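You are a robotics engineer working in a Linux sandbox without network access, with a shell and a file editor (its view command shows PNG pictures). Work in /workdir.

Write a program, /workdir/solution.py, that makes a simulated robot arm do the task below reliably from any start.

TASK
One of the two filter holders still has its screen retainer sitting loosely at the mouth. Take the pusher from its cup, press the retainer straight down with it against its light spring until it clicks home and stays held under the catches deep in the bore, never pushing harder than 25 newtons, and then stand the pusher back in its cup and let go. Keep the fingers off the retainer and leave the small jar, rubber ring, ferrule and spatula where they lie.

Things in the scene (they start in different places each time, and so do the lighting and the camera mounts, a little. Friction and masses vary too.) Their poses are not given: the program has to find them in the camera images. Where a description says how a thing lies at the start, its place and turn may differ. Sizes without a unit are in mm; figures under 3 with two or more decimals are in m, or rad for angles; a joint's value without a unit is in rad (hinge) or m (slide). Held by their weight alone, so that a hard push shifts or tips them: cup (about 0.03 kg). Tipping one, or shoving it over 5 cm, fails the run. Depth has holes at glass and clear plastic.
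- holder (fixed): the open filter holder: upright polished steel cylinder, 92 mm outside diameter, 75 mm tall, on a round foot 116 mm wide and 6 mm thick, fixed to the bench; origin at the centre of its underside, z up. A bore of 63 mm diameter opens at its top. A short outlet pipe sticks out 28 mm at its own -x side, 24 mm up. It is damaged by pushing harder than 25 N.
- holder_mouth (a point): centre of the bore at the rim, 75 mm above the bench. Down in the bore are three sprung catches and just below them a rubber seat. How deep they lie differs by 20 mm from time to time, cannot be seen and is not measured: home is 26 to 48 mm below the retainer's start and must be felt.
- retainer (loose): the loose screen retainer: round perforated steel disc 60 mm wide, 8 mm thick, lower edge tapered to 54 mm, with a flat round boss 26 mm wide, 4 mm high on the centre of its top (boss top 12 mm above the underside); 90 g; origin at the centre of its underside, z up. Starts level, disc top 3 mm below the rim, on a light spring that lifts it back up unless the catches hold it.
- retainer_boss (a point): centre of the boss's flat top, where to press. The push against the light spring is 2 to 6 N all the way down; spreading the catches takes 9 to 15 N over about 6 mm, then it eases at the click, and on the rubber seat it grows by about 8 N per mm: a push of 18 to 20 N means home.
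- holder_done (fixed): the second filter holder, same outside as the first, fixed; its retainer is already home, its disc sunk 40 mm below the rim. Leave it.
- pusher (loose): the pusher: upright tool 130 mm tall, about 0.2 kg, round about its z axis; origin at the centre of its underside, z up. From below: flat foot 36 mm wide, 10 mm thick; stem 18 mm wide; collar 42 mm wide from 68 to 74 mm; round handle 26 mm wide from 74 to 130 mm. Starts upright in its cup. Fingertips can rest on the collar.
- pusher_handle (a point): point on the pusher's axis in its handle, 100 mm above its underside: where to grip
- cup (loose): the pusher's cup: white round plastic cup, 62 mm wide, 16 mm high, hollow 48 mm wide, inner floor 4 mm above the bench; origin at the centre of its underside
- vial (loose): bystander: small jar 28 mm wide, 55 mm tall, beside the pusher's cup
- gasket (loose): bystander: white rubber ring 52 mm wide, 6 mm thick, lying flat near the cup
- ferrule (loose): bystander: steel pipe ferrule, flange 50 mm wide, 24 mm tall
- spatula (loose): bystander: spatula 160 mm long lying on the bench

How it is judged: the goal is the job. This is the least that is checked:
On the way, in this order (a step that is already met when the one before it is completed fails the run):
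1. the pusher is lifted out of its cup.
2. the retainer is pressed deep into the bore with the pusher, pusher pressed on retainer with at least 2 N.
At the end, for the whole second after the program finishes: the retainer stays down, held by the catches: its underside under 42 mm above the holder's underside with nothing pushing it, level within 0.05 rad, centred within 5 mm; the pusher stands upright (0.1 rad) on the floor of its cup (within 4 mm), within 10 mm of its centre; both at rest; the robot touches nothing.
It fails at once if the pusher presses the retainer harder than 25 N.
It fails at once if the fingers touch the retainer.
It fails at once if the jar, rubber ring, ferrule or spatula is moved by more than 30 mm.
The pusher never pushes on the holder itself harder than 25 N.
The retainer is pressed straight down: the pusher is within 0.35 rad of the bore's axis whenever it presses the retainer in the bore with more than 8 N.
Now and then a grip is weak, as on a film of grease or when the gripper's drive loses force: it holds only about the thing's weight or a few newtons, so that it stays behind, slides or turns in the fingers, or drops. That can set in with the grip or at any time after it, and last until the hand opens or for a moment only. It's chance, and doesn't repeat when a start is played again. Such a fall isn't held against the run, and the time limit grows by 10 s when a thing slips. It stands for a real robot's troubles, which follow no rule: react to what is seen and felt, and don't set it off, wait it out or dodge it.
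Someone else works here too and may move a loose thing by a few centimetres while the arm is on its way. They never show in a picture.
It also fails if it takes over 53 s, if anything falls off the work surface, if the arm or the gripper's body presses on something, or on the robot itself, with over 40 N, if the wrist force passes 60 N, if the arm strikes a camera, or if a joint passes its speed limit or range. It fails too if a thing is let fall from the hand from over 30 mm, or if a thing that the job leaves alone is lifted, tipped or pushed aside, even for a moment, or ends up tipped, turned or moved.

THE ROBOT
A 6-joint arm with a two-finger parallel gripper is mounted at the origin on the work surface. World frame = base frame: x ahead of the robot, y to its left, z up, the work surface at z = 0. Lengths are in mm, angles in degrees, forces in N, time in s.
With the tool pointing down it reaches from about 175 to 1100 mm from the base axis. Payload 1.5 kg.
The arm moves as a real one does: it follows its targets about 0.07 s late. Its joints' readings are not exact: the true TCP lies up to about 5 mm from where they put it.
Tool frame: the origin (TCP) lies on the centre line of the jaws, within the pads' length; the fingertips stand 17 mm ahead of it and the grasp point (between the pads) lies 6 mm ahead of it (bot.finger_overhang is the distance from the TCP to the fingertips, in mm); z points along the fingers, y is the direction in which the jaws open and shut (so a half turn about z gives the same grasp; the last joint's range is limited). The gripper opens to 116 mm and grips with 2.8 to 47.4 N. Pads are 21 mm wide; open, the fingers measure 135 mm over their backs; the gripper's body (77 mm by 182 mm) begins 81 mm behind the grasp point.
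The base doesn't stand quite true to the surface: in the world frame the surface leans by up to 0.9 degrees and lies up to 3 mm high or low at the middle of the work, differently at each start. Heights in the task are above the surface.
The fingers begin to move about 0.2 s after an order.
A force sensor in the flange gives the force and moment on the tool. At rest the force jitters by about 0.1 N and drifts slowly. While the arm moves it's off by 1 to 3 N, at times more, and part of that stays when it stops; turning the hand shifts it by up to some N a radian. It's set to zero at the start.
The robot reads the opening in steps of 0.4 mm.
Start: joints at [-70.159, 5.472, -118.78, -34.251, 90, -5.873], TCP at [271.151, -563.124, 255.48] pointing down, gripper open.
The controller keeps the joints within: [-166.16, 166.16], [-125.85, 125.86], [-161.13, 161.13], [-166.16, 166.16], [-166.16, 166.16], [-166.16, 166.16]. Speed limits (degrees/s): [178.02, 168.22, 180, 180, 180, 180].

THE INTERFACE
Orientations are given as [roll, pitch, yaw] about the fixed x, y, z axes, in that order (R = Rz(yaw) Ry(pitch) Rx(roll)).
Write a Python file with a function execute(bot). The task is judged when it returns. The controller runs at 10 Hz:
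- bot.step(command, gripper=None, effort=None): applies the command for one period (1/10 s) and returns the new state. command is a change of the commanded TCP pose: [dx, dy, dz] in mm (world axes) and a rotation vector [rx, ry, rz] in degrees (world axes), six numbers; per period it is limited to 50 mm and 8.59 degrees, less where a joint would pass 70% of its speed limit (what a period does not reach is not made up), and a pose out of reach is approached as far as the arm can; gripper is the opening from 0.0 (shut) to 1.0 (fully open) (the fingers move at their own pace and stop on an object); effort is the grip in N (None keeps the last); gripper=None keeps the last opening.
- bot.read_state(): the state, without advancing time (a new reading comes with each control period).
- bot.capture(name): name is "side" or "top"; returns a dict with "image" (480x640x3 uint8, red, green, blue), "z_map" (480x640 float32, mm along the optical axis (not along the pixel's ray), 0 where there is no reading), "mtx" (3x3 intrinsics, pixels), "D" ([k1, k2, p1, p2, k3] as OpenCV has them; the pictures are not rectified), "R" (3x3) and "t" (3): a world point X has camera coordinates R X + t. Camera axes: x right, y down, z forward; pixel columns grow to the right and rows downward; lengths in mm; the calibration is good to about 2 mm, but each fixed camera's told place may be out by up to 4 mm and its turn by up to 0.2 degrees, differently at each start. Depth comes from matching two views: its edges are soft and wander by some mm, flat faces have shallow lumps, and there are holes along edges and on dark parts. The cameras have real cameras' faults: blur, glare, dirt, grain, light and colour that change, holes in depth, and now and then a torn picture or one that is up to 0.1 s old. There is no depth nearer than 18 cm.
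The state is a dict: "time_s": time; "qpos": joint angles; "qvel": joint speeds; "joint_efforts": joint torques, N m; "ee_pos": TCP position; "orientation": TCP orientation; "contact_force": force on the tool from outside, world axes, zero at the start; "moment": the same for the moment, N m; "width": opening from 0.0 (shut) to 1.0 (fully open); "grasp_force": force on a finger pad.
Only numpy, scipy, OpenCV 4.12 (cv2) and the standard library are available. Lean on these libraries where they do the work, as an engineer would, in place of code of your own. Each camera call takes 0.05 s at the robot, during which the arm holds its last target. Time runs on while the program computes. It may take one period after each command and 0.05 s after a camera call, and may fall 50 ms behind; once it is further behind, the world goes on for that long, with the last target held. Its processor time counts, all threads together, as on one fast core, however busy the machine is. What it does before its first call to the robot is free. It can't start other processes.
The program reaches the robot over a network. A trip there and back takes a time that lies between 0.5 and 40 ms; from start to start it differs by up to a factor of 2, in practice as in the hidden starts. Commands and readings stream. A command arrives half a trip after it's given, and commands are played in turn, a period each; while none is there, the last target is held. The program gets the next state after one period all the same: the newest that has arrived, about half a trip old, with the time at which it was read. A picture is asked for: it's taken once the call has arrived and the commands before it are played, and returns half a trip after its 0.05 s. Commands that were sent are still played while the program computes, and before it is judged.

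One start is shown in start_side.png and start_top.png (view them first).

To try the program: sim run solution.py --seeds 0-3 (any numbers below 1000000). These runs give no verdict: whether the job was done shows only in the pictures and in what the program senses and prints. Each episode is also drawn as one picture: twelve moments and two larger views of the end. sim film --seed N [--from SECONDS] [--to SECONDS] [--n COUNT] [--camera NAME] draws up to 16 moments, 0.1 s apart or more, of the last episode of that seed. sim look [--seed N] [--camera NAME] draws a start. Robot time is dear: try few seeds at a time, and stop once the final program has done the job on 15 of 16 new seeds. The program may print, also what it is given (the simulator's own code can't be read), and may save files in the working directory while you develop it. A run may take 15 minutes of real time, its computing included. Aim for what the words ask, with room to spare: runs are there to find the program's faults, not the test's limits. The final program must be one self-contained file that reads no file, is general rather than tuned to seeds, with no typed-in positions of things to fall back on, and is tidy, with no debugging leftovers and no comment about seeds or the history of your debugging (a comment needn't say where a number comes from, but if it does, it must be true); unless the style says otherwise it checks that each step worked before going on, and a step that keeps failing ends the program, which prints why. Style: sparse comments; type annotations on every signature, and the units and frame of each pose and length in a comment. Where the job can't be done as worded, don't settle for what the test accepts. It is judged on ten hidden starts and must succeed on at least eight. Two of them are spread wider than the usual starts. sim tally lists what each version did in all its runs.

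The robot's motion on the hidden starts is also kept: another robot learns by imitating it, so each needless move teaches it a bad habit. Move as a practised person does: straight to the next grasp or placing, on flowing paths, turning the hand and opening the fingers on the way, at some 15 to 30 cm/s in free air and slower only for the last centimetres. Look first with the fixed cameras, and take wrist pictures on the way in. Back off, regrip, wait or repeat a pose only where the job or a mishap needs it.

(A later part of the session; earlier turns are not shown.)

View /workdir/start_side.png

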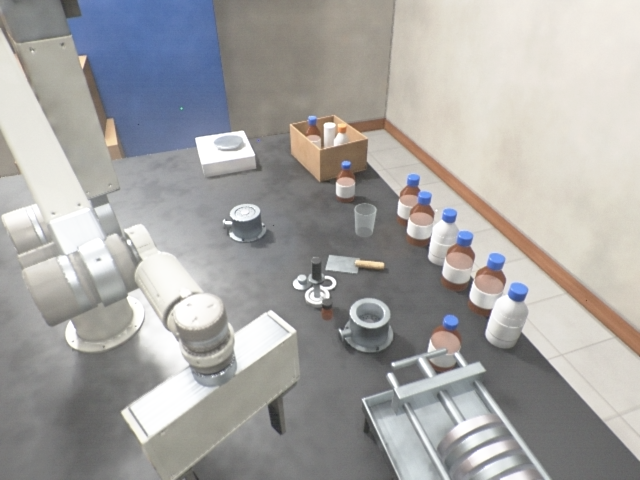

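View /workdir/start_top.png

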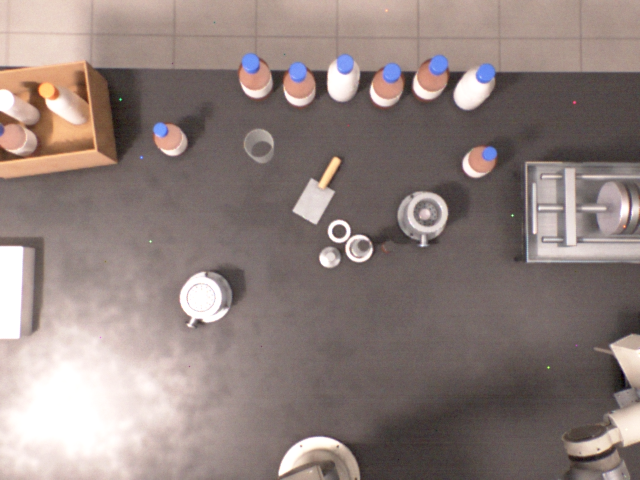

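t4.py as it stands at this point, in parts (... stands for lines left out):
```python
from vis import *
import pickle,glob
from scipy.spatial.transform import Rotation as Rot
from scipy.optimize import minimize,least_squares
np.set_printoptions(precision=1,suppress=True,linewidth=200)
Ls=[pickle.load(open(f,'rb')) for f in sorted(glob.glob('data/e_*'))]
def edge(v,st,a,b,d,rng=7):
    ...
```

```bash
cd /workdir; cat > gf.py <<'E'
import pickle,glob,sys,numpy as np
for f in sorted(glob.glob('data/[er]_*'))[-int(sys.argv[1]):]:
    L=pickle.load(open(f,'rb'));o=[];last=-9
    for x in L['st']:
        st=x[2];g=st['grasp_force']
        if abs(g-last)>2: o.append('%.1f:%.0f(%.0f)'%(st['time_s'],g,st['width']*116));last=g
    print(f,*o)
E
python3 gf.py 12
cat > t8.py <<'E'
from solution import *
import pickle,glob,time
np.set_printoptions(precision=1,suppress=True,linewidth=200)
ims=[]
def shots():
    for f in sorted(glob.glob('data/g_*')):
        d=pickle.load(open(f,'rb'));yield d['top'][0],d['side'][0]
for k,(c,cs) in enumerate(shots()):
    top=View(c,np.zeros(3));side=View(cs,np.zeros(3));bench=fit_bench(top);h=bench.height(top.cloud);o=[]
    rims = ring_share(top, np.abs(h - 72) < 17, 33, 43) - ring_share(top, h > 40, 58, 72)
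    for p in peaks(rims,3,.2):
        g=bench.under(bench.hit(top.eye, top.through(p), BOSS_TOP));b,s=top.fit_on_bench(HOLDER,g,14);o.append('%.2f %.2f s%3.0f d%2.0f'%(rims[p[::-1]],s,retainer_sink(top,bench,b),np.linalg.norm(b-g)))
    posts = ring_share(top, np.abs(h - 105) < 45, 0, 16) + ring_share(top, h < 35, 36, 48);q=[]
    for p in peaks(posts, 6, 1.2):
        g = bench.under(bench.hit(top.eye, top.through(p), 110));b,s=top.fit_on_bench(CUP, g, 20, cover=SEATED);b2,s2=side.fit_on_bench((*CUP,*SEATED),b,26);q.append((s+s2,'%.2f %.2f %.2f d%2.0f'%(posts[p[::-1]],s,s2,np.linalg.norm(b-g)),b))
    q.sort(key=lambda x:-x[0]);print(k,' | '.join(o),' || ',' | '.join(x[1] for x in q[:2]),q[0][2][:2])
    ims.append(c['image'][100:380:,140:520,::-1])
cv2.imwrite('pics/e.png',np.vstack([np.hstack(ims[i:i+5]) for i in range(8,38,5)]))
E
python3 t8.py
```

View /workdir/pics/e.png

```text
data/e_1799213077917305468.pkl 0.3:0(116) 6.3:40(25) 22.2:0(32)
data/e_1799213078534201100.pkl 0.3:0(116) 6.3:40(25) 22.2:0(33)
data/e_1799213079491244914.pkl 0.3:0(116) 6.3:40(25) 24.3:0(32)
data/e_1799213087517049405.pkl 0.3:0(116) 6.3:40(25) 11.0:28(26) 19.5:25(26) 24.9:28(26) 25.2:1(33)
data/r_1799213616419574885.pkl 0.3:0(116) 4.9:42(25) 15.1:0(32)
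data/r_1799213616549269598.pkl 0.3:0(116) 5.0:42(25) 14.7:0(32)
data/r_1799213618708006702.pkl 0.3:0(116) 4.9:42(25) 14.9:0(32)
data/r_1799213622255859059.pkl
data/r_1799213623240237813.pkl 0.3:0(116) 4.6:42(25) 4.8:27(26) 11.7:23(26) 11.8:27(26) 16.1:1(33)
data/r_1799213627019680317.pkl
data/r_1799213633792026631.pkl 0.3:0(116) 4.9:42(25) 14.6:0(32)
data/r_1799213637360627803.pkl 0.3:0(116) 4.8:42(25) 15.1:0(32)
0 0.98 0.34 s -7 d 1 | 0.81 0.35 s 28 d 4 | 0.58 0.05 s -0 d16  ||  1.94 0.62 0.27 d10 | 1.68 0.12 0.01 d22 [647.5  18.9]
1 0.95 0.36 s-10 d 3 | 0.89 0.29 s 32 d 3 | 0.37 0.02 s -7 d 2  ||  1.94 0.66 0.28 d 7 | 1.65 0.24 0.02 d26 [589.9 -69.1]
2 0.98 0.35 s -3 d 5 | 0.88 0.34 s 29 d 2 | 0.41 0.00 s -5 d16  ||  1.80 0.60 0.34 d 9 | 1.60 0.19 0.04 d29 [624.6 -32.1]
3 0.97 0.33 s -6 d 6 | 0.87 0.35 s 31 d 2 | 0.39 0.04 s  2 d19  ||  1.82 0.52 0.28 d 5 | 1.62 0.14 0.01 d25 [617.1  69. ]
4 0.98 0.36 s -5 d 1 | 0.92 0.34 s 28 d 6 | 0.45 0.03 s  2 d22  ||  1.89 0.60 0.30 d 5 | 1.64 0.36 0.04 d 4 [684.6 -49.4]
5 0.97 0.36 s -7 d 2 | 0.91 0.33 s 25 d 7 | 0.34 0.04 s -6 d11  ||  1.87 0.51 0.22 d 7 | 1.65 0.41 0.02 d 4 [494.4  42.9]
6 0.96 0.26 s 29 d 3 | 0.85 0.31 s -4 d 0 | 0.32 0.04 s -4 d13  ||  1.79 0.56 0.32 d 8 | 1.59 0.22 0.03 d11 [518.  -75.4]
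7 0.92 0.31 s 30 d 5 | 0.90 0.35 s -3 d 3 | 0.50 0.03 s  0 d 7  ||  1.91 0.64 0.28 d 6 | 1.67 0.15 0.03 d30 [ 651.8 -105. ]
8 0.94 0.29 s 26 d 1 | 0.90 0.34 s -6 d 1 | 0.33 0.02 s -0 d13  ||  1.85 0.59 0.30 d 8 | 1.58 0.26 0.03 d 3 [476.2  85.7]
9 0.84 0.29 s -4 d 2 | 0.75 0.36 s 27 d 2 | 0.31 0.02 s  1 d 7  ||  1.85 0.56 0.27 d 5 | 1.59 0.16 0.02 d28 [624.  -32.8]
10 0.89 0.32 s -2 d 3 | 0.85 0.34 s 28 d 2 | 0.34 0.03 s -4 d 9  ||  1.68 0.44 0.35 d 4 | 1.60 0.37 0.04 d 5 [434.7 -20.1]
11 0.97 0.29 s  0 d 5 | 0.80 0.35 s 29 d 4 | 0.46 0.03 s  2 d 5  ||  1.91 0.60 0.23 d 9 | 1.65 0.20 0.01 d22 [420.9 114.4]
12 0.90 0.27 s 31 d 3 | 0.83 0.35 s -7 d 3 | 0.46 0.01 s  1 d 5  ||  1.80 0.47 0.19 d 8 | 1.60 0.34 0.01 d 4 [487.2 119. ]
13 0.96 0.35 s -1 d 3 | 0.87 0.28 s 30 d 4 | 0.28 -0.00 s -8 d14  ||  1.74 0.62 0.14 d 6 | 1.65 0.24 0.03 d25 [414.8  77.8]
14 0.96 0.33 s -2 d 3 | 0.81 0.32 s 28 d 3 | 0.56 0.05 s  5 d16  ||  1.87 0.60 0.29 d 6 | 1.63 0.15 0.02 d26 [607.8  25. ]
15 0.90 0.34 s -3 d 4 | 0.82 0.33 s 26 d 1 | 0.33 0.05 s  2 d15  ||  1.87 0.64 0.24 d 4 | 1.61 0.29 0.02 d25 [538.9  70.9]
16 0.89 0.36 s  1 d 5 | 0.88 0.33 s 28 d 3 | 0.45 0.01 s -2 d12  ||  1.87 0.63 0.29 d 3 | 1.62 0.18 0.03 d25 [485.5 -72.5]
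17 0.93 0.26 s -8 d 6 | 0.88 0.33 s 32 d 5 | 0.43 0.02 s -0 d15  ||  1.77 0.61 0.32 d 5 | 1.66 0.27 0.06 d 3 [600.9 -64. ]
18 0.95 0.34 s 30 d 4 | 0.90 0.29 s -5 d 1 | 0.44 0.02 s-17 d21  ||  1.76 0.36 0.24 d 3 | 1.58 0.32 0.06 d 3 [426.4  37.6]
19 0.97 0.34 s -1 d 4 | 0.87 0.34 s 27 d 6 | 0.57 0.02 s -2 d17  ||  1.93 0.62 0.29 d 4 | 1.66 0.24 0.02 d29 [527.3  66.5]
20 0.86 0.33 s 29 d 2 | 0.80 0.33 s-10 d 1 | 0.32 0.02 s -4 d19  ||  1.92 0.65 0.26 d 5 | 1.59 0.35 0.03 d 2 [572.4  92.1]
21 0.82 0.34 s 28 d 2 | 0.75 0.36 s -3 d 4 | 0.30 0.06 s -4 d19  ||  1.75 0.65 0.19 d 5 | 1.61 0.18 -0.01 d16 [568.3 -44.9]
22 0.96 0.33 s -7 d 1 | 0.93 0.31 s 33 d 7 | 0.33 0.02 snan d19  ||  1.75 0.58 0.27 d 6 | 1.67 0.23 0.05 d 3 [585.4 164.7]
23 0.90 0.32 s 31 d 3 | 0.86 0.33 s -7 d 4 | 0.41 0.00 s -1 d17  ||  1.89 0.62 0.26 d 5 | 1.61 0.17 0.03 d 3 [619.6 103.8]
24 0.88 0.27 s 35 d 3 | 0.83 0.31 s -7 d 2 | 0.30 0.01 snan d12  ||  1.98 0.54 0.37 d 5 | 1.65 0.13 -0.01 d22 [486.9 -98. ]
25 0.93 0.27 s -9 d 2 | 0.77 0.32 s 31 d 2 | 0.56 -0.01 s  0 d16  ||  1.87 0.51 0.26 d 4 | 1.59 0.23 0.02 d 2 [507.8  42.8]
26 0.95 0.30 s  0 d 2 | 0.76 0.33 s 25 d 4 | 0.54 0.05 s  1 d16  ||  1.72 0.43 0.31 d 4 | 1.59 0.39 0.03 d 4 [491.4 -53.1]
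27 0.99 0.35 s -0 d 8 | 0.90 0.32 s 29 d 4 | 0.49 0.02 s  4 d13  ||  1.90 0.61 0.28 d 7 | 1.58 0.38 0.06 d 4 [495.9  80.7]
28 0.86 0.32 s -5 d 1 | 0.83 0.32 s 27 d 7 | 0.37 0.00 s -2 d19  ||  1.74 0.59 0.25 d 4 | 1.60 0.20 -0.01 d22 [470.4 -75.1]
29 0.89 0.32 s 28 d 6 | 0.88 0.33 s -6 d 2 | 0.35 0.03 snan d17  ||  1.94 0.66 0.34 d 3 | 1.66 0.22 0.03 d27 [507.4  80.2]
30 0.92 0.32 s 31 d 3 | 0.85 0.35 s -6 d 2 | 0.62 0.01 s  2 d11  ||  1.92 0.66 0.35 d 8 | 1.62 0.20 0.02 d25 [534.8 -62.2]
31 0.91 0.27 s 32 d 6 | 0.90 0.34 s -9 d 4 | 0.36 0.03 s -1 d12  ||  1.97 0.56 0.17 d 6 | 1.65 0.34 0.01 d 3 [548.8 -21.3]
32 0.93 0.27 s -8 d 4 | 0.90 0.33 s 27 d 2 | 0.42 0.06 s -1 d15  ||  1.76 0.57 0.22 d 0 | 1.64 0.15 0.01 d26 [594.9 -24.5]
33 0.92 0.28 s 24 d 6 | 0.83 0.28 s -4 d 1 | 0.49 0.05 s  5 d18  ||  1.78 0.55 0.15 d 1 | 1.62 0.11 0.03 d31 [411.7 126.8]
34 0.98 0.28 s -2 d 1 | 0.73 0.26 s 22 d 6 | 0.52 0.05 s  0 d 7  ||  1.96 0.40 0.28 d 3 | 1.58 0.28 0.03 d 4 [476.6   8.9]
35 0.98 0.33 s 31 d 4 | 0.88 0.34 s -7 d 4 | 0.32 0.03 snan d15  ||  1.93 0.60 0.31 d 3 | 1.66 0.08 0.03 d29 [594.1 -18.9]
36 0.94 0.35 s -4 d 1 | 0.87 0.36 s 27 d 6 | 0.36 0.02 s -3 d 9  ||  1.93 0.63 0.25 d 5 | 1.61 0.22 0.00 d22 [587.5  26.6]
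37 0.90 0.34 s 31 d 2 | 0.86 0.31 s -8 d 2 | 0.49 0.05 s -3 d16  ||  1.75 0.57 0.32 d 5 | 1.63 0.28 0.03 d27 [478.4   3.4]
38 0.88 0.32 s -7 d 4 | 0.83 0.35 s 30 d 5 | 0.31 0.02 snan d16  ||  1.88 0.60 0.32 d 7 | 1.63 0.27 0.02 d26 [616.8   7.4]
39 0.94 0.32 s 27 d 4 | 0.91 0.34 s -2 d 2 | 0.52 0.02 s -3 d 5  ||  1.83 0.44 0.28 d 4 | 1.62 0.37 0.08 d 1 [423.6   7.9]
```

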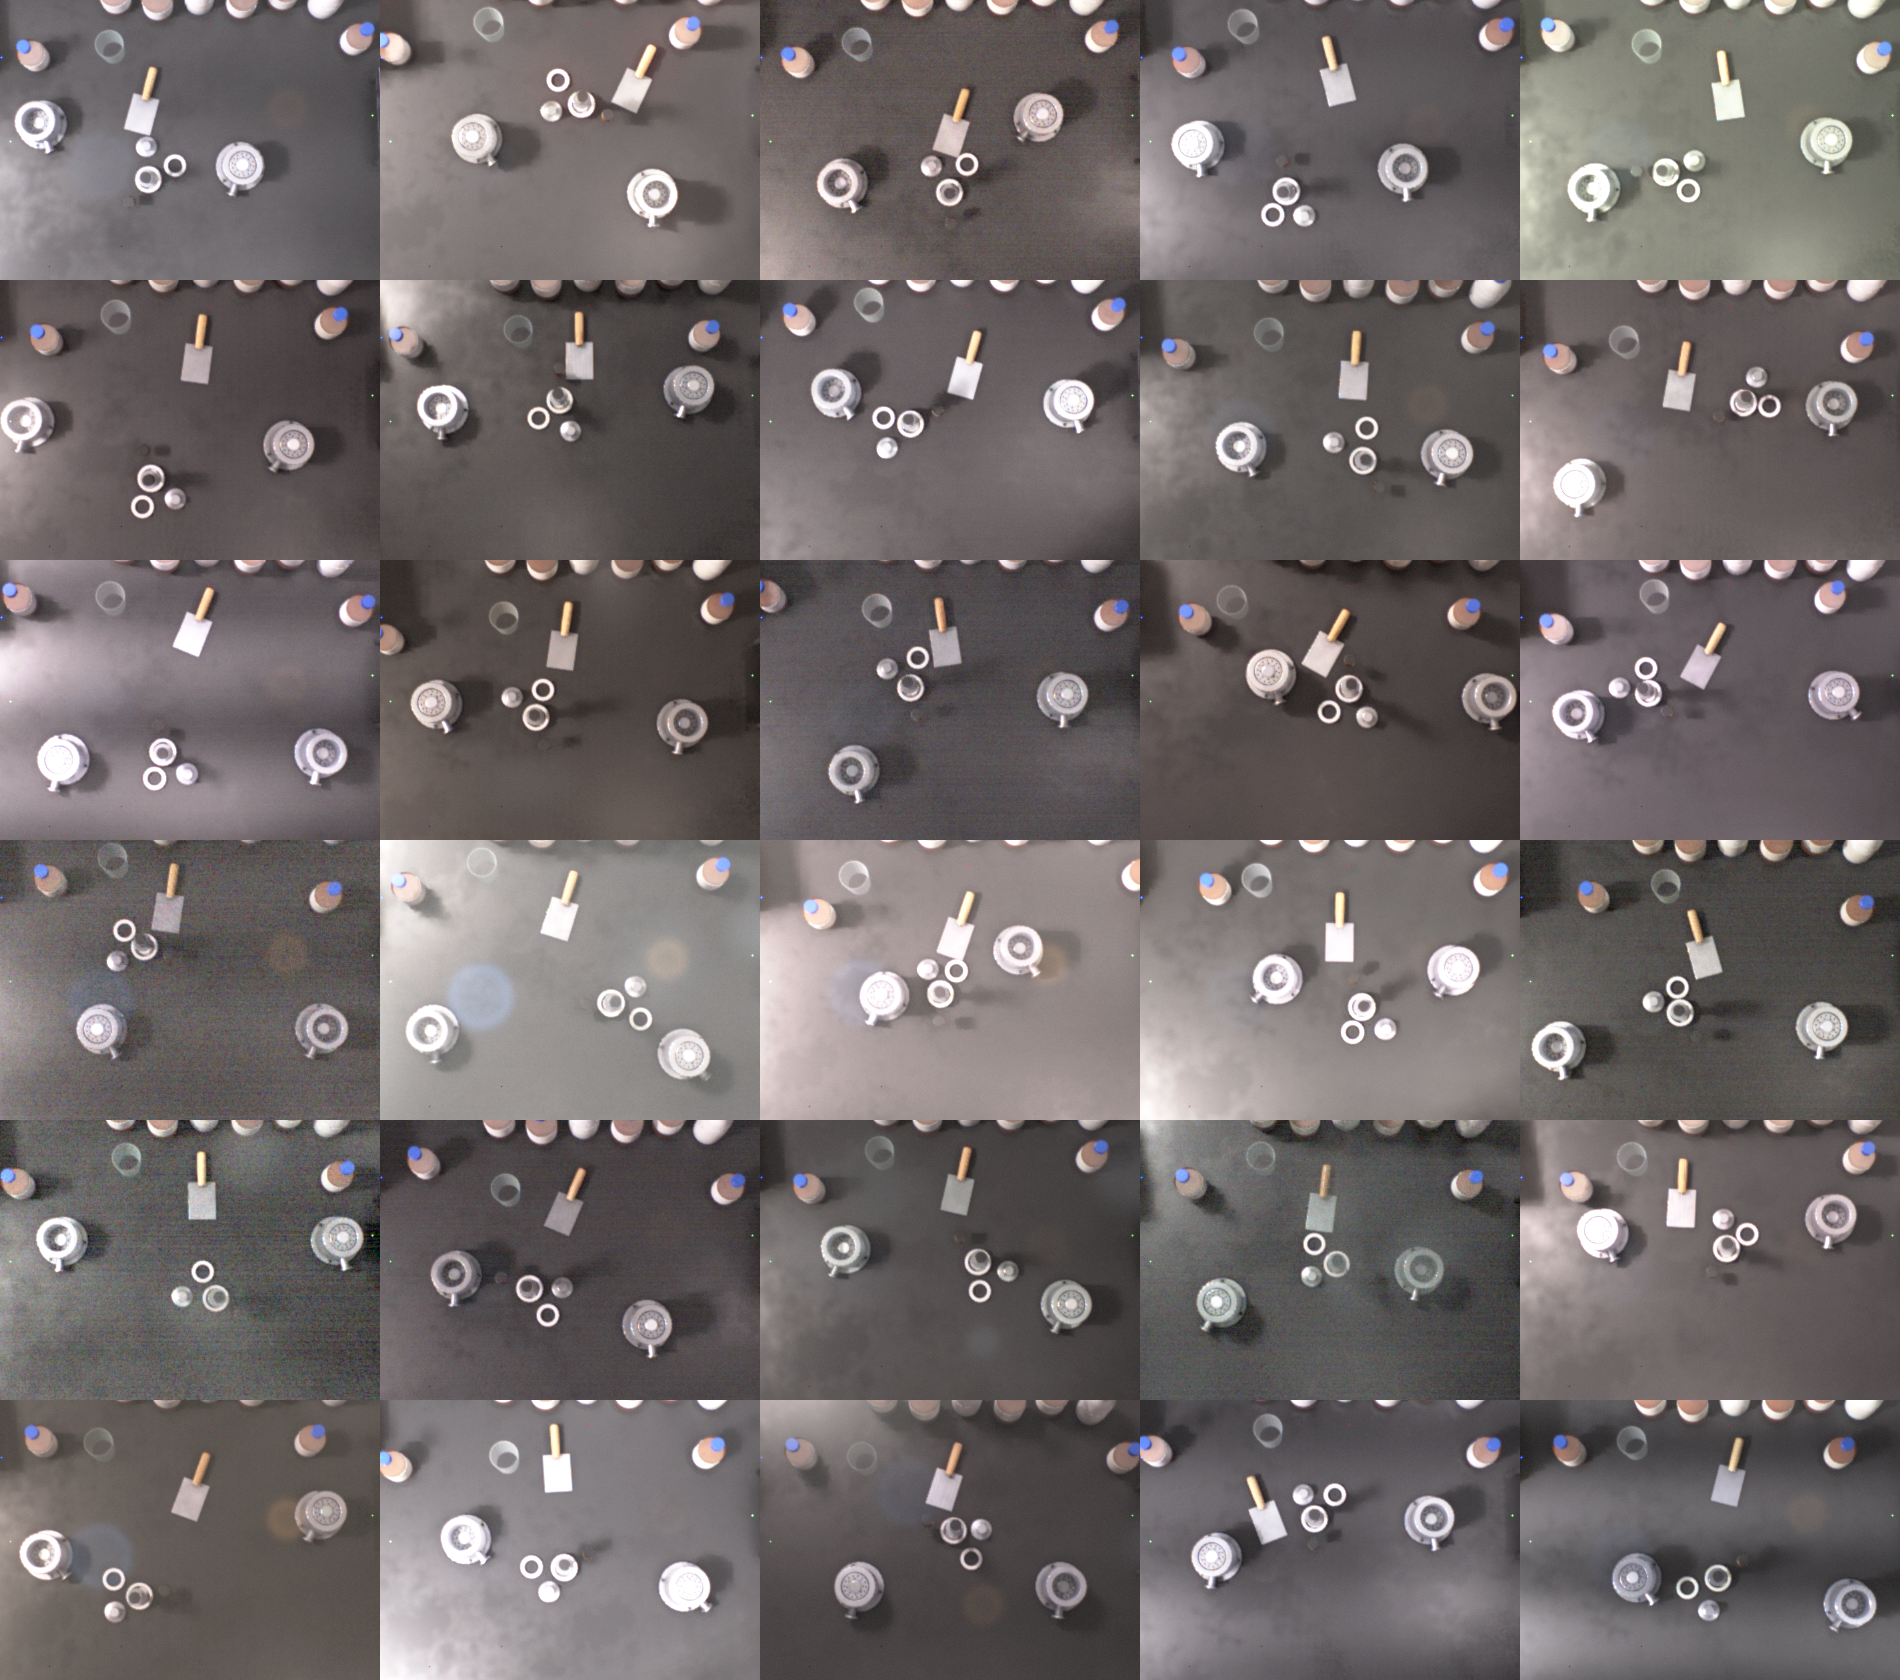

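```bash
cd /workdir; python3 - <<'E'
s=open('solution.py').read()
def rep(a,b):
    global s
    assert a in s,a
    s=s.replace(a,b)
def between(a,b,new):
    global s
    i=s.index(a);j=s.index(b,i) if b else len(s);s=s[:i]+new+s[j:]
rep("from scipy.spatial","from scipy.optimize import minimize\nfrom scipy.spatial")
rep("LOOK_HEIGHT =","COLLAR_GRIP = 91.0  # mm, the same when the fingertips rest on the collar\nLOOK_HEIGHT =")
rep('''def hand_rotation(''','''def direction(tilt: float, heading: float) -> Array:
    """The unit vector `tilt` degrees off the vertical, towards azimuth `heading`."""
    return Rotation.from_euler("yz", [tilt, heading], degrees=True).apply(UP)


def apart(a: Array, b: Array) -> float:
    """The horizontal distance between two points."""
    return float(np.linalg.norm((a - b)[:2]))


def hand_rotation(''')
rep("    front = unit(sight - axis * (sight @ axis))","    front = unit(sight - axis * (sight @ axis) + 1e-9)")
between("def find_open_holder","def cross_rays",'''def find_open_holder(top: View, side: View, bench: Plane) -> Array | None:
    """The origin (mm, world) of the holder whose retainer is still at the mouth."""
    h = bench.height(top.cloud)
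    rims = (ring_share(top, np.abs(h - 72) < 17, 33, 43) + ring_share(top, np.isnan(h), 33, 43) / 2
            - ring_share(top, ~(h < 40), 58, 72))
    found = []
    for pixel in peaks(rims, 4, 0.3):
        guess = bench.under(bench.hit(top.eye, top.through(pixel), BOSS_TOP))
        base, score = top.fit_on_bench(HOLDER, guess, 14)
        merit = rims[pixel[::-1]] + score + side.fit_on_bench(HOLDER, guess, 20)[1]
        found.append((merit, base if score > 0.7 * MIN_SCORE else guess))
    holders = [base for merit, base in sorted(found, key=lambda f: -f[0])[:2] if merit > 0.7]
    sinks = np.array([retainer_sink(top, bench, base) for base in holders])
    if len(holders) == 2 and np.isnan(sinks).sum() == 1:  # glare: the other one tells
        sinks[np.isnan(sinks)] = SUNK - 1
    if not (sinks < SUNK).any():
        return None
    return holders[int(np.nanargmin(sinks))]


def find_cup(top: View, side: View, bench: Plane) -> Array | None:
    """The origin (mm, world) of the cup with the pusher in it, as the top camera places it."""
    h = bench.height(top.cloud)
    posts = ring_share(top, np.abs(h - 105) < 45, 0, 16) + ring_share(top, h < 35, 36, 48)
    best, best_merit = None, 3 * MIN_SCORE
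    for pixel in peaks(posts, 6, 1.2):
        guess = bench.under(bench.hit(top.eye, top.through(pixel), 110))
        base, score = top.fit_on_bench(CUP, guess, 20, cover=SEATED)
        merit = score + 2 * side.fit_on_bench(CUP + SEATED, base, 26)[1]
        if merit > best_merit:
            best, best_merit = base, merit
    return best


def fit_loose_pusher(top: View, side: View, middle: Array,
                     tilts: Sequence[float]) -> tuple[float, Array, Array]:
    """Score, origin (mm, world) and axis of a pusher whose middle is near a point."""
    tries = []
    for tilt in tilts:
        for heading in np.linspace(0, 360, 1 + int(30 * np.sin(np.radians(tilt))), endpoint=False):
            axis = direction(tilt, heading)
            base = middle - 65 * axis
            shift, score = top.fit(round_outline(top.eye, PUSHER, base, axis), 26 * EX, 26 * EY)
            base = base + shift
            outline = round_outline(side.eye, PUSHER, base, axis)
            reach = 8 if min(tilts) > 70 else 40
            shift, side_score = side.fit(outline, reach * unit(top.eye - base), 4 * side.rot[0])
            tries.append((score + side_score, base + shift, axis))

    def polish(base: Array, axis: Array) -> tuple[float, Array, Array]:
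        pivot = base + 65 * axis
        outlines = [(view, round_outline(view.eye, PUSHER, base, axis)) for view in (top, side)]
        swings = np.linalg.svd(axis[None])[2][1:]

        def moved(x: Array, points: Array) -> Array:
            turn = Rotation.from_rotvec(x[3:] @ swings, degrees=True)
            return pivot + x[:3] + turn.apply(points - pivot)

        def misfit(x: Array) -> float:
            return -sum(view.score(o, view.project(moved(x, o.points))[None])[0]
                        for view, o in outlines)

        best = minimize(misfit, np.zeros(5), method="Nelder-Mead", options={
            "initial_simplex": np.vstack([np.zeros(5), 3 * np.eye(5)]), "maxfev": 160})
        origin, ahead = moved(best.x, np.array([base, base + axis]))
        return -best.fun, origin, ahead - origin

    tries.sort(key=lambda t: -t[0])
    return max((polish(*t[1:]) for t in tries[:3]), key=lambda t: t[0])


def find_loose_pusher(top: View, side: View, bench: Plane,
                      before: Array) -> tuple[Array, Array] | None:
    """Origin (mm, world) and axis of the pusher where the bench has risen above `before`."""
    h = bench.height(top.cloud)
    arm = cv2.dilate((np.fmax(h, before) > 225).astype(np.uint8), np.ones((21, 21), np.uint8)) > 0
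    rise = np.nan_to_num(h - before) * (~arm & (h > 8))
    heaps = ring_share(top, np.clip(rise, 0, 35), 0, 30)
    for pixel in peaks(heaps, 2, 4.0):
        v, u = np.indices(h.shape)
        heap = (rise > 10) & (np.hypot(u - pixel[0], v - pixel[1]) < 36)
        if heap.sum() < 20:
            continue
        middle, summit = np.median(top.cloud[heap], axis=0), np.percentile(h[heap], 97)
        if summit < 52:
            middle, tilts = bench.under(middle) + 22 * UP, (87,)
        else:
            tilts = (0, 15, 30, 45, 60, 75)
        score, base, axis = fit_loose_pusher(top, side, middle, tilts)
        print("DBG loose", heaps[pixel[::-1]], middle, summit, score, base, axis * 100)
        if score > 2 * MIN_SCORE:
            return base, axis
    return None


def find_free_spot(top: View, bench: Plane, near: Array) -> Array:
    """The bare place on the bench (mm, world) nearest a point, well away from tall things."""
    h = cv2.GaussianBlur(np.nan_to_num(bench.height(top.cloud)), (0, 0), 2)
    tone = (15 * top.tone).astype(np.uint8)
    bright = cv2.medianBlur(tone, 5).astype(int) - cv2.medianBlur(tone, 71) > 20
    scale = top.eye[2] / top.mtx[0, 0]  # mm per pixel
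    free = np.isfinite(top.depth) & (top.depth > 0)
    for taken, margin in ((bright | (np.abs(h) > 14), 50), (h > 50, 85), (h > 110, 130)):
        free &= scale * cv2.distanceTransform((~taken).astype(np.uint8), cv2.DIST_L2, 5) > margin
    spots = top.cloud[free].astype(float)
    spots = spots[np.abs(np.hypot(spots[:, 0], spots[:, 1]) - 520) < 150]
    if not len(spots):
        raise Failure("no free place to stand the pusher")
    return bench.under(spots[np.linalg.norm(spots - near, axis=1).argmin()])


''')
rep("    free = np.isfinite(top.depth) & (top.depth > 0)","    free = top.depth > 0")
rep("MIN_SCORE = 0.12","SUNK = 12.0  # mm under the rim: a retainer seen lower than this is home\nMIN_SCORE = 0.12")
rep("         end_speed: float) -> Array:","         end_speed: float, ease: bool) -> Array:")
rep("    for i in range(len(ds)):\n","    if ease:  # the arm strays sideways when it sets off briskly\n        v = np.minimum(v, 22 + 3.5 * np.r_[0, np.cumsum(ds)])\n    for i in range(len(ds)):\n")
rep("opening: float | None = None,\n             stop:","opening: float | None = None,\n             ease: bool = False, stop:")
rep("radius, speed, end_speed):","radius, speed, end_speed, ease):")
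rep('''    def measured(''','''    @property
    def weak(self) -> bool:
        return self.holding and self.state["grasp_force"] < 0.8 * GRIP_FORCE

    def measured(''')
between("    def sink(","    def move(",'''    def sink(self, distance: float) -> None:
        self.step(self.pose - [0, 0, distance, 0, 0])

    def touch_down(self, z: float, rest: float) -> bool:
        """Lower until the force rises above `rest`, expecting that at TCP height z (mm)."""
        while self.pose[2] > z - 16:
            if self.lift - rest > 2.5:
                return True
            self.sink(float(np.clip(0.3 * (self.pose[2] - z), 0.9, 2.4)))
        return False

''')
rep('self.state["grasp_force"] > GRIP_FORCE / 2','self.state["grasp_force"] > 0.9 * GRIP_FORCE')
rep("if i > 3 and abs","if i > 2 and abs")
between("class Job:",None,'''class Job:
    bench: Plane
    holder: Array  # the open holder's origin, mm, world
    cup: Array  # the cup's origin, mm, world
    pusher: Array  # the pusher's origin where it last stood, mm, world
    side_eye: Array  # mm, world
    relief: Array  # heights over the bench (mm) in the first top picture

    def __init__(self, bot: Any) -> None:
        self.bot = bot
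        self.arm = Arm(bot)
        self.bias = {"top": np.zeros(3), "side": np.zeros(3)}
        self.grip_height = GRIP_HEIGHT  # mm from the pusher's underside to the TCP
        self.pressed = False

    def look(self, camera: str) -> View:
        return View(self.bot.capture(camera), self.bias[camera])

    def facing(self, point: Array) -> float:
        """The yaw at which the side camera looks between the fingers at point."""
        return azimuth(self.side_eye - point)

    def survey(self) -> tuple[View, View]:
        for _ in range(4):
            top, side = self.look("top"), self.look("side")
            bench = fit_bench(top)
            holder, cup = find_open_holder(top, side, bench), find_cup(top, side, bench)
            if holder is not None and cup is not None:
                self.bench, self.holder, self.cup, self.side_eye = bench, holder, cup, side.eye
                self.pusher, self.relief = cup + CUP_FLOOR * UP, bench.height(top.cloud)
                return top, side
        raise Failure("can't find the " + ("open holder" if holder is None else "pusher's cup"))

    def fly_over_pusher(self) -> None:
        arm, hover = self.arm, self.pusher + LOOK_HEIGHT * UP
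        rise = min(50.0, apart(hover, arm.pose[:3]) / 3)
        arm.move(hover + rise * UP, hover, turn=(0, self.facing(hover)), radius=150,
                 opening=OPENING)

    def register(self, first_top: View, first_side: View) -> View:
        """Tie both cameras to the hovering hand, correct the survey, and return the side view."""
        seen = first_side.fit_on_bench(CUP + SEATED, self.cup, 26)[0]
        seen, cup_score = first_side.fit_on_bench(CUP, seen, 4, cover=SEATED)
        for _ in range(3):
            bias, scores = {}, []
            for camera in ("top", "side"):
                view = self.look(camera)
                tcp, rotation = self.arm.measured()
                u, v = rotation[:, 1], rotation[:, 0] if camera == "top" else UP
                outline = hand_outline(camera, tcp, rotation, self.arm.opening)
                shift, score = view.fit(outline, 14 * u, 14 * v)
                bias[camera] = shift if score > MIN_SCORE else np.zeros(3)
                scores.append(score)
            cup, gap = cross_rays((first_top.eye - bias["top"], first_side.eye - bias["side"]),
                                  (self.cup - bias["top"], seen - bias["side"]))
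            print("DBG reg", bias, scores, cup_score, cup, gap)
            if min(scores) > MIN_SCORE and gap < 5:
                break
        if abs(cup[2]) > 16:  # the bench can't be there, so the side camera was misled
            cup = (self.cup - bias["top"]) * [1, 1, 0]
        self.bias, self.cup, self.bench = bias, cup, Plane(cup, self.bench.normal)
        self.holder = self.bench.under(self.bench.hit(
            first_top.eye - bias["top"], self.holder + BOSS_TOP * UP - bias["top"], BOSS_TOP))
        view.eye -= bias["side"]
        return view

    def sight_pusher_in_cup(self, side: View) -> bool:
        """Update cup and pusher; a shift of the cup is believed once two pictures show it."""
        last = self.cup
        for _ in range(3):
            cup, score = side.fit_on_bench(CUP + SEATED, self.cup, 70)
            pusher, pusher_score = side.fit_on_bench(SEATED, cup, 6, cover=CUP)
            print("DBG seated", cup - self.cup, score, pusher_score)
            if min(score, pusher_score) > 0.85 * MIN_SCORE and apart(cup, last) < 6:
                if apart(cup, self.cup) > 6:
                    self.cup = self.bench.under(side.fit_on_bench(CUP, cup, 4, cover=SEATED)[0])
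                self.pusher = self.bench.under((pusher + cup) / 2) + CUP_FLOOR * UP
                return True
            last, side = cup, self.look("side")
        return False

    def sight_empty_cup(self, side: View) -> None:
        """Update cup; a large shift is believed once two pictures show it."""
        near, near_score = side.fit_on_bench(CUP, self.cup, 4)
        far, far_score = side.fit_on_bench(CUP, self.cup, 70)
        print("DBG cup", near - self.cup, near_score, far - self.cup, far_score)
        if far_score > max(1.4 * near_score, 1.5 * MIN_SCORE):
            again = self.look("side").fit_on_bench(CUP, self.cup, 70)[0]
            if apart(again, far) < 5:
                self.cup = self.bench.under((again + far) / 2)
        elif near_score > MIN_SCORE:
            self.cup = self.bench.under(near if apart(near, self.cup) > 3 else (near + self.cup) / 2)

    def sight_in_hand(self, side: View) -> float | None:
        """Update grip_height; the held pusher's lean about the jaws (degrees), None if unseen."""
        tcp, rotation = self.arm.measured()
        outline = round_outline(side.eye, PUSHER, tcp - GRIP_HEIGHT * UP)
        slides, leans = np.arange(-12.0, 46.0, 1.5), np.arange(-24.0, 25.0, 2.0)  # mm, degrees
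        turns = Rotation.from_rotvec(leans[:, None] * level(rotation[:, 1]), degrees=True)
        points = outline.points - tcp - slides[:, None, None] * UP
        pixels = side.project(tcp + points @ turns.as_matrix()[:, None])
        pixels = pixels.reshape(-1, *pixels.shape[2:])
        scores = np.max([side.score(outline, pixels + [du, 0]) for du in (-1, 0, 1)], axis=0)
        scores = scores.reshape(len(leans), len(slides))
        print("DBG hand", [float(v[k]) for v, k in zip((leans, slides), np.unravel_index(scores.argmax(), scores.shape))], round(scores.max(), 3), "upright", slides[scores[12].argmax()], round(scores[12].max(), 3))
        # A change has to be plain to be believed.
        scores[leans != 0] -= 0.035
        scores[:, np.abs(GRIP_HEIGHT + slides - self.grip_height) > 5] -= 0.015
        i, j = np.unravel_index(scores.argmax(), scores.shape)
        if scores[i, j] < 0.7 * MIN_SCORE:
            return None
        if abs(GRIP_HEIGHT + slides[j] - self.grip_height) > 5:
            self.grip_height = max(GRIP_HEIGHT + float(slides[j]), COLLAR_GRIP)
        return float(leans[i])

    def take(self) -> None:
        """Come down on the standing pusher and grip its handle."""
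        arm, goal = self.arm, self.pusher + GRIP_HEIGHT * UP
        drop = arm.pose[2] - goal[2]
        above = [goal + (drop - 15) * UP] if drop > 25 else []
        rest = arm.lift
        if not arm.move(*above, goal, radius=30, speed=150, stop=lambda: arm.lift - rest > 7):
            raise Slipped("a finger came down on something")
        if not arm.grip():
            raise Slipped("the fingers missed the handle")
        self.grip_height = GRIP_HEIGHT

    def regrip(self) -> None:
        print("the grip is weak: gripping afresh")
        self.arm.release(44)
        self.take()

    def carry(self, target: Array, height: float) -> None:
        """Take the pusher's foot over everything to `height` mm above target."""
        arm = self.arm
        for retry in (True, False):
            start = arm.pose[:3].copy()
            z = max(self.bench.under(start)[2], target[2]) + CARRY_HEIGHT + self.grip_height
            yaw = max(arm.pose[4], azimuth(target) - 150)  # keeps the last joint in range
            if arm.move(np.r_[start[:2], max(z, start[2] + 1)], np.r_[target[:2], z],
                        target + (height + self.grip_height) * UP, turn=(arm.pose[3], yaw),
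                        radius=45, ease=True,
                        stop=lambda: retry and arm.weak and arm.pose[2] - start[2] < 25
                        and start[2] - self.pusher[2] < self.grip_height + 5):
                return
            arm.move(start, speed=60)
            self.regrip()

    def press(self) -> None:
        arm = self.arm
        self.carry(self.holder, BOSS_TOP + 26)
        lean = self.sight_in_hand(self.look("side"))
        rest = arm.lift
        boss = self.holder + (BOSS_TOP + self.grip_height) * UP  # the TCP at first touch
        if boss[2] < arm.pose[2] - 5:
            arm.move(boss + 3 * UP, turn=arm.pose[3:] - [lean or 0, 0], end_speed=30,
                     speed=30 if lean is None else 80, stop=lambda: arm.lift - rest > 5)
            rest = (rest + min(arm.lift, rest + 1)) / 2
        lowest = self.holder[2] + BOSS_TOP + self.bot.finger_overhang + 10  # fingers off the rim
        peak, clicked = 0.0, False
        while True:
            push, depth = arm.lift - rest, boss[2] - arm.pose[2]
            peak = max(peak, push)
            clicked |= peak > 7 and push < peak - 4
            if push > HOME_FORCE + (0 if clicked else 2) or arm.pose[2] < lowest:
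                break
            free = 3.0 if depth < 9 else 1.8  # mm a period, until the catches are felt
            arm.sink(free if peak < 6 else max(0.065 * (HOME_FORCE + 3 - push), 0.12))
        print("DBG press", depth, push, clicked, peak)
        if arm.weak:
            self.grip_height = COLLAR_GRIP
        self.pusher = np.r_[self.holder[:2], arm.measured()[0][2] - self.grip_height]
        if push < HOME_FORCE or depth < 20:
            raise Slipped(f"the press ended {depth:.0f} mm deep at {push:.0f} N, not at home")
        self.pressed = True
        if arm.weak:
            self.regrip()

    def put_back(self) -> None:
        arm = self.arm
        self.carry(self.cup, 64)
        top, side = self.look("top"), self.look("side")
        print("DBG sink", retainer_sink(top, self.bench, self.holder))
        if retainer_sink(top, self.bench, self.holder) < SUNK / 2:
            self.pressed = False
            raise Slipped("the retainer came back up")
        rest, lean = arm.lift, self.sight_in_hand(side)
        self.sight_empty_cup(side)
        floor = self.cup + (CUP_FLOOR + self.grip_height) * UP  # the TCP at touchdown
        arm.move(np.r_[floor[:2], max(arm.pose[2] - 12, floor[2] + 24)], floor + 16 * UP,
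                 turn=arm.pose[3:] - [lean or 0, 0], radius=20, speed=120, end_speed=30,
                 stop=lambda: arm.lift - rest > 4)
        touched = arm.touch_down(floor[2], rest)
        print("DBG floor", arm.pose[2] - floor[2], self.grip_height)
        if not arm.weak and (not touched or arm.pose[2] > floor[2] + 7):
            arm.move(arm.pose[:3] + 30 * UP, ease=True)
            raise Slipped("the foot didn't reach the cup's floor")
        self.pusher = self.cup + CUP_FLOOR * UP
        arm.release(OPENING)
        arm.move(np.r_[arm.pose[:2], self.pusher[2] + LOOK_HEIGHT])
        if not self.sight_pusher_in_cup(self.look("side")):
            raise Slipped("the pusher isn't standing in its cup")
        print("DBG end", self.pusher - self.cup)

    def sight_pusher_in_bore(self, side: View) -> bool:
        outline = round_outline(side.eye, PUSHER[1:], self.holder + 52 * UP)
        shift, score = side.fit(outline, 12 * level(side.rot[0]), 28 * UP)
        print("DBG bore", shift, score)
        self.pusher = self.holder + 52 * UP + shift
        return score > 1.3 * MIN_SCORE

    def stand_up(self, base: Array, axis: Array, spot: Array) -> None:
        """Grip the fallen pusher (origin in mm, world) and stand it on a spot of the bench."""
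        arm, tilt = self.arm, float(np.degrees(np.arccos(axis[2])))
        pitch, height = min(tilt, 30.0), GRIP_HEIGHT + 5
        back = direction(pitch, azimuth(axis))
        goal = base + height * axis + 6 * back
        goal[2] = max(goal[2], self.bench.under(goal)[2] + 25)
        # Of the two yaws that give this grasp, one that leaves the last joint in range.
        sign, yaw = 1, azimuth(goal) + (azimuth(axis) - azimuth(goal) + 180) % 360 - 180
        if abs(yaw - azimuth(goal)) > 130:
            sign, yaw = -1, yaw - np.copysign(180, yaw - azimuth(goal))
        over = goal + 50 * back
        high = max(over[2] + 40, self.bench.under(goal)[2] + 200)
        arm.move(np.r_[over[:2], high], over, turn=(sign * pitch, yaw), opening=52)
        rest = arm.lift
        if not arm.move(goal, speed=60, stop=lambda: arm.lift - rest > 8) or not arm.grip():
            raise Slipped("the fingers missed the fallen pusher")
        arm.move(goal + 70 * axis if tilt < 45 else np.r_[goal[:2], high - 60], ease=True)
        # The hand ends up leaning away from the side camera.
        turn = (sign * (pitch - tilt), self.facing(spot) + (0 if sign > 0 else 180))
        down = spot + height * UP + 6 * direction(*turn)
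        arm.move(np.r_[arm.pose[:2], high + 20], np.r_[down[:2], high + 20], down + 25 * UP,
                 turn=turn, end_speed=25)
        if not arm.touch_down(down[2], arm.lift):
            raise Slipped("the pusher didn't meet the bench")
        self.pusher = spot
        arm.release(OPENING)
        arm.move(arm.pose[:3] + 30 * UP, spot + (LOOK_HEIGHT + 20) * UP, spot + LOOK_HEIGHT * UP,
                 turn=(0, self.facing(spot)))

    def search(self) -> tuple[Array, Array, View]:
        """Swing the arm aside and find the pusher: origin (mm, world), axis and the top view."""
        arm, heading = self.arm, azimuth(self.arm.pose)
        for swing in (40, -40):
            aside = 450 * direction(90, heading + swing) + 270 * UP
            arm.move(np.r_[arm.pose[:2], 271], aside,
                     turn=(0, min(heading + swing - 100, arm.pose[4] + swing)), opening=OPENING)
            for _ in range(2):
                top = self.look("top")
                found = find_loose_pusher(top, self.look("side"), self.bench, self.relief)
                if found is not None:
                    return *found, top
        raise Failure("can't find the fallen pusher")

    def recover(self) -> bool:
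        """Get the hand back over the standing pusher; True if that stands in its cup."""
        arm = self.arm
        arm.move(arm.pose[:3] + 20 * UP, opening=OPENING, speed=60)
        side = self.look("side")
        if apart(arm.pose, self.cup) < 90 and self.sight_pusher_in_cup(side):
            self.fly_over_pusher()
            return True
        if apart(arm.pose, self.holder) < 90 and self.sight_pusher_in_bore(side):
            self.fly_over_pusher()
            return False
        base, axis, top = self.search()
        cup, score = top.fit_on_bench(CUP, self.cup, 60)
        if score > 3 * MIN_SCORE:
            self.cup = self.bench.under(cup)
        if axis[2] > np.cos(np.radians(9)):
            self.pusher = base
            self.fly_over_pusher()
        else:
            self.stand_up(base, axis, find_free_spot(top, self.bench, base + 65 * axis))
            pusher, score = self.look("side").fit_on_bench(PUSHER, self.pusher, 16)
            print("DBG stood", pusher - self.pusher, score)
            if score < MIN_SCORE:
                raise Slipped("the pusher didn't stay standing")
            self.pusher = pusher
        return apart(self.pusher, self.cup) < 8 and self.bench.height(self.pusher) < 10

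    def run(self) -> None:
        first = self.survey()
        self.fly_over_pusher()
        if not self.sight_pusher_in_cup(self.register(*first)):
            raise Failure("lost sight of the pusher in its cup")
        for attempt in range(5):
            try:
                if not self.arm.holding:
                    if attempt and self.recover() and self.pressed:
                        return
                    self.take()
                if not self.pressed:
                    self.press()
                self.put_back()
                return
            except Slipped as mishap:
                print(f"at {self.arm.state['time_s']:.1f} s: {mishap}")
        raise Failure("too many mishaps")


def execute(bot: Any) -> None:
    try:
        Job(bot).run()
        print("done: the retainer is home and the pusher stands in its cup")
    except Failure as reason:
        print(f"stopped: {reason}")
''')
s=s.replace("Slipped","Mishap").replace('"""The pusher is not in the fingers."""','"""A step went wrong and can be tried again."""')
open('solution.py','w').write(s)
E
cat > t9.py <<'E'
from solution import *
import pickle,glob,time
np.set_printoptions(precision=1,suppress=True,linewidth=200)
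def shots():
    for f in sorted(glob.glob('data/g_*')):
        d=pickle.load(open(f,'rb'));yield d['top'][0],d['side'][0]
    for f in sorted(glob.glob('data/r_*')):
        d=pickle.load(open(f,'rb'))['cap'];yield d[0][1],next((c[1] for c in d if c[0]=='side'),None)
last=None
for c,cs in shots():
    cs=cs or last;last=cs
    t=time.process_time();top=View(c,np.zeros(3));side=View(cs,np.zeros(3));b=fit_bench(top);H=find_open_holder(top,side,b);print(H,find_cup(top,side,b),round(retainer_sink(top,b,H),1),round(time.process_time()-t,2),end=' | ')
E
OMP_NUM_THREADS=1 OPENBLAS_NUM_THREADS=1 python3 t9.py
cat > drop.txt <<'E'

_step = Spy.step
def step(s, c, g=None, e=None):
    # test rig: let the tool go once, at a random moment of a carry
    if not hasattr(s, 'n'):
        s.n = 0; s.k = int(np.random.default_rng(time.time_ns()).choice(DROPS)); s.on = False; s.m = 0; print('DROP at', s.k)
    st = s.b.read_state()
    if st['grasp_force'] > 10: s.on = True
    if s.on and np.linalg.norm(c[:3]) > 3.5 or s.n >= s.k: s.n += 1
    if s.k <= s.n < s.k + 2: g = 0.29
    elif s.n == s.k + 2: g = 0.0
    return _step(s, c, g, e)
Spy.step = step
E
(cat solution.py wrap.txt drop.txt; echo "DROPS=[8,10,12,14]") > dev.py; sim run dev.py --seeds 9,11,12,13
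```

```text
[ 565.9 -163.2   -2.3] [647.5  18.9  -0.7] -6.6 0.2 | [ 488.7 -191.6    7. ] [589.9 -69.1   8.1] -10.0 0.2 | [ 393.7 -375.    -6.2] [624.6 -32.1  -1.7] -2.8 0.2 | [538.5 320.1  -0.3] [617.1  69.   -2.2] -6.4 0.19 | [ 513.8 -164.8   -1. ] [684.6 -49.4  -2.7] -5.0 0.19 | [ 545.1 -219.6    6. ] [494.4  42.9   6.4] -7.5 0.2 | [ 423.9 -233.5   -7.5] [518.  -75.4  -5.4] -3.7 0.2 | [ 400.7 -297.3   -9.6] [ 651.8 -105.    -5.6] -3.1 0.2 | [ 502.9 -133.1    4.2] [476.2  85.7   6.5] -6.4 0.2 | [545.9 216.6 -18.7] [624.  -32.8 -19.1] -4.5 0.2 | [ 608.6 -236.6   -9.2] [434.7 -20.1  -8.2] -2.3 0.2 | [524.3 320.7 -11.1] [420.9 114.4 -11.1] 0.2 0.2 | [ 562.  -253.3   -5.5] [487.2 119.   -4.2] -6.9 0.19 | [ 494.4 -243.8  -10.6] [414.8  77.8  -7.6] -0.5 0.2 | [ 624.  -282.2   -4. ] [607.8  25.   -1.7] -1.7 0.19 | [ 587.  -303.9    0.1] [538.9  70.9  -3. ] -3.7 0.2 | [ 505.5 -265.9   -1.4] [485.5 -72.5  -0.4] 1.4 0.19 | [412.4 314.8   2.7] [600.9 -64.    3.9] -7.5 0.2 | [404.6 267.6  -6.6] [426.4  37.6  -2.5] -5.3 0.2 | [563.2 300.5  -2.6] [527.3  66.5  -0.7] -0.7 0.19 | [ 556.2 -261.4    6.1] [572.4  92.1   4.4] -9.8 0.2 | [600.3 138.1  -1. ] [568.3 -44.9   0.8] -3.0 0.2 | [ 580.6 -272.3    6. ] [585.4 164.7   7.8] -6.9 0.2 | [430.8 205.5   2.1] [619.6 103.8   2.1] -7.5 0.19 | [ 364.4 -260.5   -2.2] [486.9 -98.   -1.5] -7.4 0.2 | [507.6 175.    2.7] [507.8  42.8   1.8] -8.2 0.2 | [ 576.3 -265.2    0.5] [491.4 -53.1   1.9] 0.5 0.19 | [ 461.9 -250.    -8.4] [495.9  80.7  -4.4] -0.4 0.19 | [ 605.2 -364.8   -8.9] [470.4 -75.1 -11.1] -4.4 0.2 | [ 418.9 -194.    -0.3] [507.4  80.2   0.3] -6.2 0.2 | [ 428.4 -267.    -1.7] [534.8 -62.2  -2.9] -5.8 0.2 | [458.9 248.5  12.7] [548.8 -21.3   9.8] -8.3 0.21 | [634.8 264.    0.1] [594.9 -24.5  -1.4] -8.0 0.21 | [ 591.1 -301.5    1.1] [411.7 126.8   1.6] -4.4 0.21 | [ 429.2 -272.8    3. ] [476.6   8.9  -0.4] -1.8 0.2 | [461.3 200.5   9.5] [594.1 -18.9  10.8] -6.5 0.21 | [497.9 257.4   2.5] [587.5  26.6   0.7] -4.3 0.21 | [483.5 196.1   0.3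] [478.4   3.4  -0.9] -7.8 0.21 | [579.4 176.6   6. ] [616.8   7.4   4.5] -6.8 0.21 | [ 584.  -118.1   -0.8] [423.6   7.9   0.1] -1.7 0.2 | [ 400.7 -297.3   -9.6] [ 651.8 -105.    -5.6] -3.1 0.21 | [ 513.8 -164.8   -1. ] [684.6 -49.4  -2.7] -5.0 0.21 | [ 545.1 -219.6    6. ] [494.4  42.9   6.4] -7.5 0.2 | [570.8 306.3  -1. ] [484.6  50.3   1.2] nan 0.2 | [ 423.9 -233.5   -7.5] [518.  -75.4  -5.4] -3.7 0.21 | [557.2 230.7 -12.4] [526.1 -43.7 -10.8] -3.5 0.2 | [ 506.2 -180.2   -3.2] [562.5 -12.2  -3.6] 0.4 0.2 | [ 526.4 -262.7    4.2] [578.3 -47.3   5.2] -4.5 0.2 | seed 9: stopped at 7.40 s: the program stopped with an error, or used up its computing time (7.4 s, 0.29 s of it while the program computed)
  peaks (forces smoothed over 0.04 s; joint_speed as a share of its limit): {'wrist_N': 3.15, 'joint_speed': 0.3}
  printed:
    Traceback (most recent call last):
      File "/workdir/dev.py", line 843, in execute
        try: _execute(s)
             ~~~~~~~~^^^
      File "/workdir/dev.py", line 826, in execute
        Job(bot).run()
        ~~~~~~~~~~~~^^
      File "/workdir/dev.py", line 812, in run
        if attempt and self.recover() and self.pressed:
                       ~~~~~~~~~~~~^^
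      File "/workdir/dev.py", line 782, in recover
        if apart(arm.pose, self.cup) < 90 and self.sight_pusher_in_cup(side):
           ~~~~~^^^^^^^^^^^^^^^^^^^^
      File "/workdir/dev.py", line 86, in apart
        return float(np.linalg.norm((a - b)[:2]))
                                     ~~^~~
    ValueError: operands could not be broadcast together with shapes (5,) (3,) 
    DROP at 10
    DBG reg {'top': array([ 5.9, -1.3,  0. ]), 'side': array([-3.9,  0.8, -1.6])} [0.5395741657249142, 0.2828468377173354] 0.24533529694581943 [479.9  51.4  -0.5] 2.1401358392205694
    DBG seated [2. 0. 0.] 0.2007353843493302 0.19216070524615533
    at 6.8 s: the pusher slipped out of the fingers
    data/r_1799213905466900247.pkl
seed 11: stopped at 6.81 s: the program stopped with an error, or used up its computing time (6.81 s, 0.32 s of it while the program computed)
  peaks (forces smoothed over 0.04 s; joint_speed as a share of its limit): {'wrist_N': 3.12, 'joint_speed': 0.31}
  printed:
    Traceback (most recent call last):
      File "/workdir/dev.py", line 843, in execute
        try: _execute(s)
             ~~~~~~~~^^^
      File "/workdir/dev.py", line 826, in execute
        Job(bot).run()
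        ~~~~~~~~~~~~^^
      File "/workdir/dev.py", line 812, in run
        if attempt and self.recover() and self.pressed:
                       ~~~~~~~~~~~~^^
      File "/workdir/dev.py", line 782, in recover
        if apart(arm.pose, self.cup) < 90 and self.sight_pusher_in_cup(side):
           ~~~~~^^^^^^^^^^^^^^^^^^^^
      File "/workdir/dev.py", line 86, in apart
        return float(np.linalg.norm((a - b)[:2]))
                                     ~~^~~
    ValueError: operands could not be broadcast together with shapes (5,) (3,) 
    DROP at 8
    DBG reg {'top': array([-4. , -3.4,  0. ]), 'side': array([ 0.8, -0.2, -0. ])} [0.597095598133772, 0.3065492741723843] 0.061385185625314205 [530.3 -40.3  -2.9] 1.701173203618096
    DBG seated [0.4 0.8 0. ] 0.16823395492163112 0.20042090845896657
    at 6.2 s: the pusher slipped out of the fingers
    data/r_1799213904705846923.pkl
seed 12: stopped at 7.93 s: the program stopped with an error, or used up its computing time (7.93 s, 0.34 s of it while the program computed)
  peaks (forces smoothed over 0.04 s; joint_speed as a share of its limit): {'wrist_N': 2.71, 'joint_speed': 0.31}
  printed:
    Traceback (most recent call last):
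      File "/workdir/dev.py", line 843, in execute
        try: _execute(s)
             ~~~~~~~~^^^
      File "/workdir/dev.py", line 826, in execute
        Job(bot).run()
        ~~~~~~~~~~~~^^
      File "/workdir/dev.py", line 812, in run
        if attempt and self.recover() and self.pressed:
                       ~~~~~~~~~~~~^^
      File "/workdir/dev.py", line 782, in recover
        if apart(arm.pose, self.cup) < 90 and self.sight_pusher_in_cup(side):
           ~~~~~^^^^^^^^^^^^^^^^^^^^
      File "/workdir/dev.py", line 86, in apart
        return float(np.linalg.norm((a - b)[:2]))
                                     ~~^~~
    ValueError: operands could not be broadcast together with shapes (5,) (3,) 
    DROP at 14
    DBG reg {'top': array([ 0.3, -2.9,  0. ]), 'side': array([-4.6,  2.4, -2. ])} [0.6890354936839941, 0.3547869601287988] 0.44133482945635716 [670.6 -18.6   1.5] 0.7424667012664131
    DBG seated [0.  1.6 0. ] 0.32174959590609603 0.306508184451422
    at 7.4 s: the pusher slipped out of the fingers
    data/r_1799213906406229219.pkl
seed 13: stopped at 7.41 s: the program stopped with an error, or used up its computing time (7.41 s, 0.32 s of it while the program computed)
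  peaks (forces smoothed over 0.04 s; joint_speed as a share of its limit): {'wrist_N': 2.75, 'joint_speed': 0.31}
  printed:
    Traceback (most recent call last):
      File "/workdir/dev.py", line 843, in execute
        try: _execute(s)
             ~~~~~~~~^^^
      File "/workdir/dev.py", line 826, in execute
        Job(bot).run()
        ~~~~~~~~~~~~^^
      File "/workdir/dev.py", line 812, in run
        if attempt and self.recover() and self.pressed:
                       ~~~~~~~~~~~~^^
      File "/workdir/dev.py", line 782, in recover
        if apart(arm.pose, self.cup) < 90 and self.sight_pusher_in_cup(side):
           ~~~~~^^^^^^^^^^^^^^^^^^^^
      File "/workdir/dev.py", line 86, in apart
        return float(np.linalg.norm((a - b)[:2]))
                                     ~~^~~
    ValueError: operands could not be broadcast together with shapes (5,) (3,) 
    DROP at 14
    DBG reg {'top': array([ 1.5, -0.5, -0. ]), 'side': array([-2.3,  0.7, -1.2])} [0.5341998098029742, 0.3597362455224459] 0.27830756601302 [496.1 -86.2  -0.5] 0.20755918419666133
    DBG seated [0.8 0.4 0. ] 0.26508059549626467 0.2695124935895603
    at 6.8 s: the pusher slipped out of the fingers
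    data/r_1799213905530104193.pkl
seed 9 drawn, picture: /workdir/pics/film_56_9.png
seed 11 drawn, picture: /workdir/pics/film_56_11.png
seed 12 drawn, picture: /workdir/pics/film_56_12.png
seed 13 drawn, picture: /workdir/pics/film_56_13.png
4 run
```

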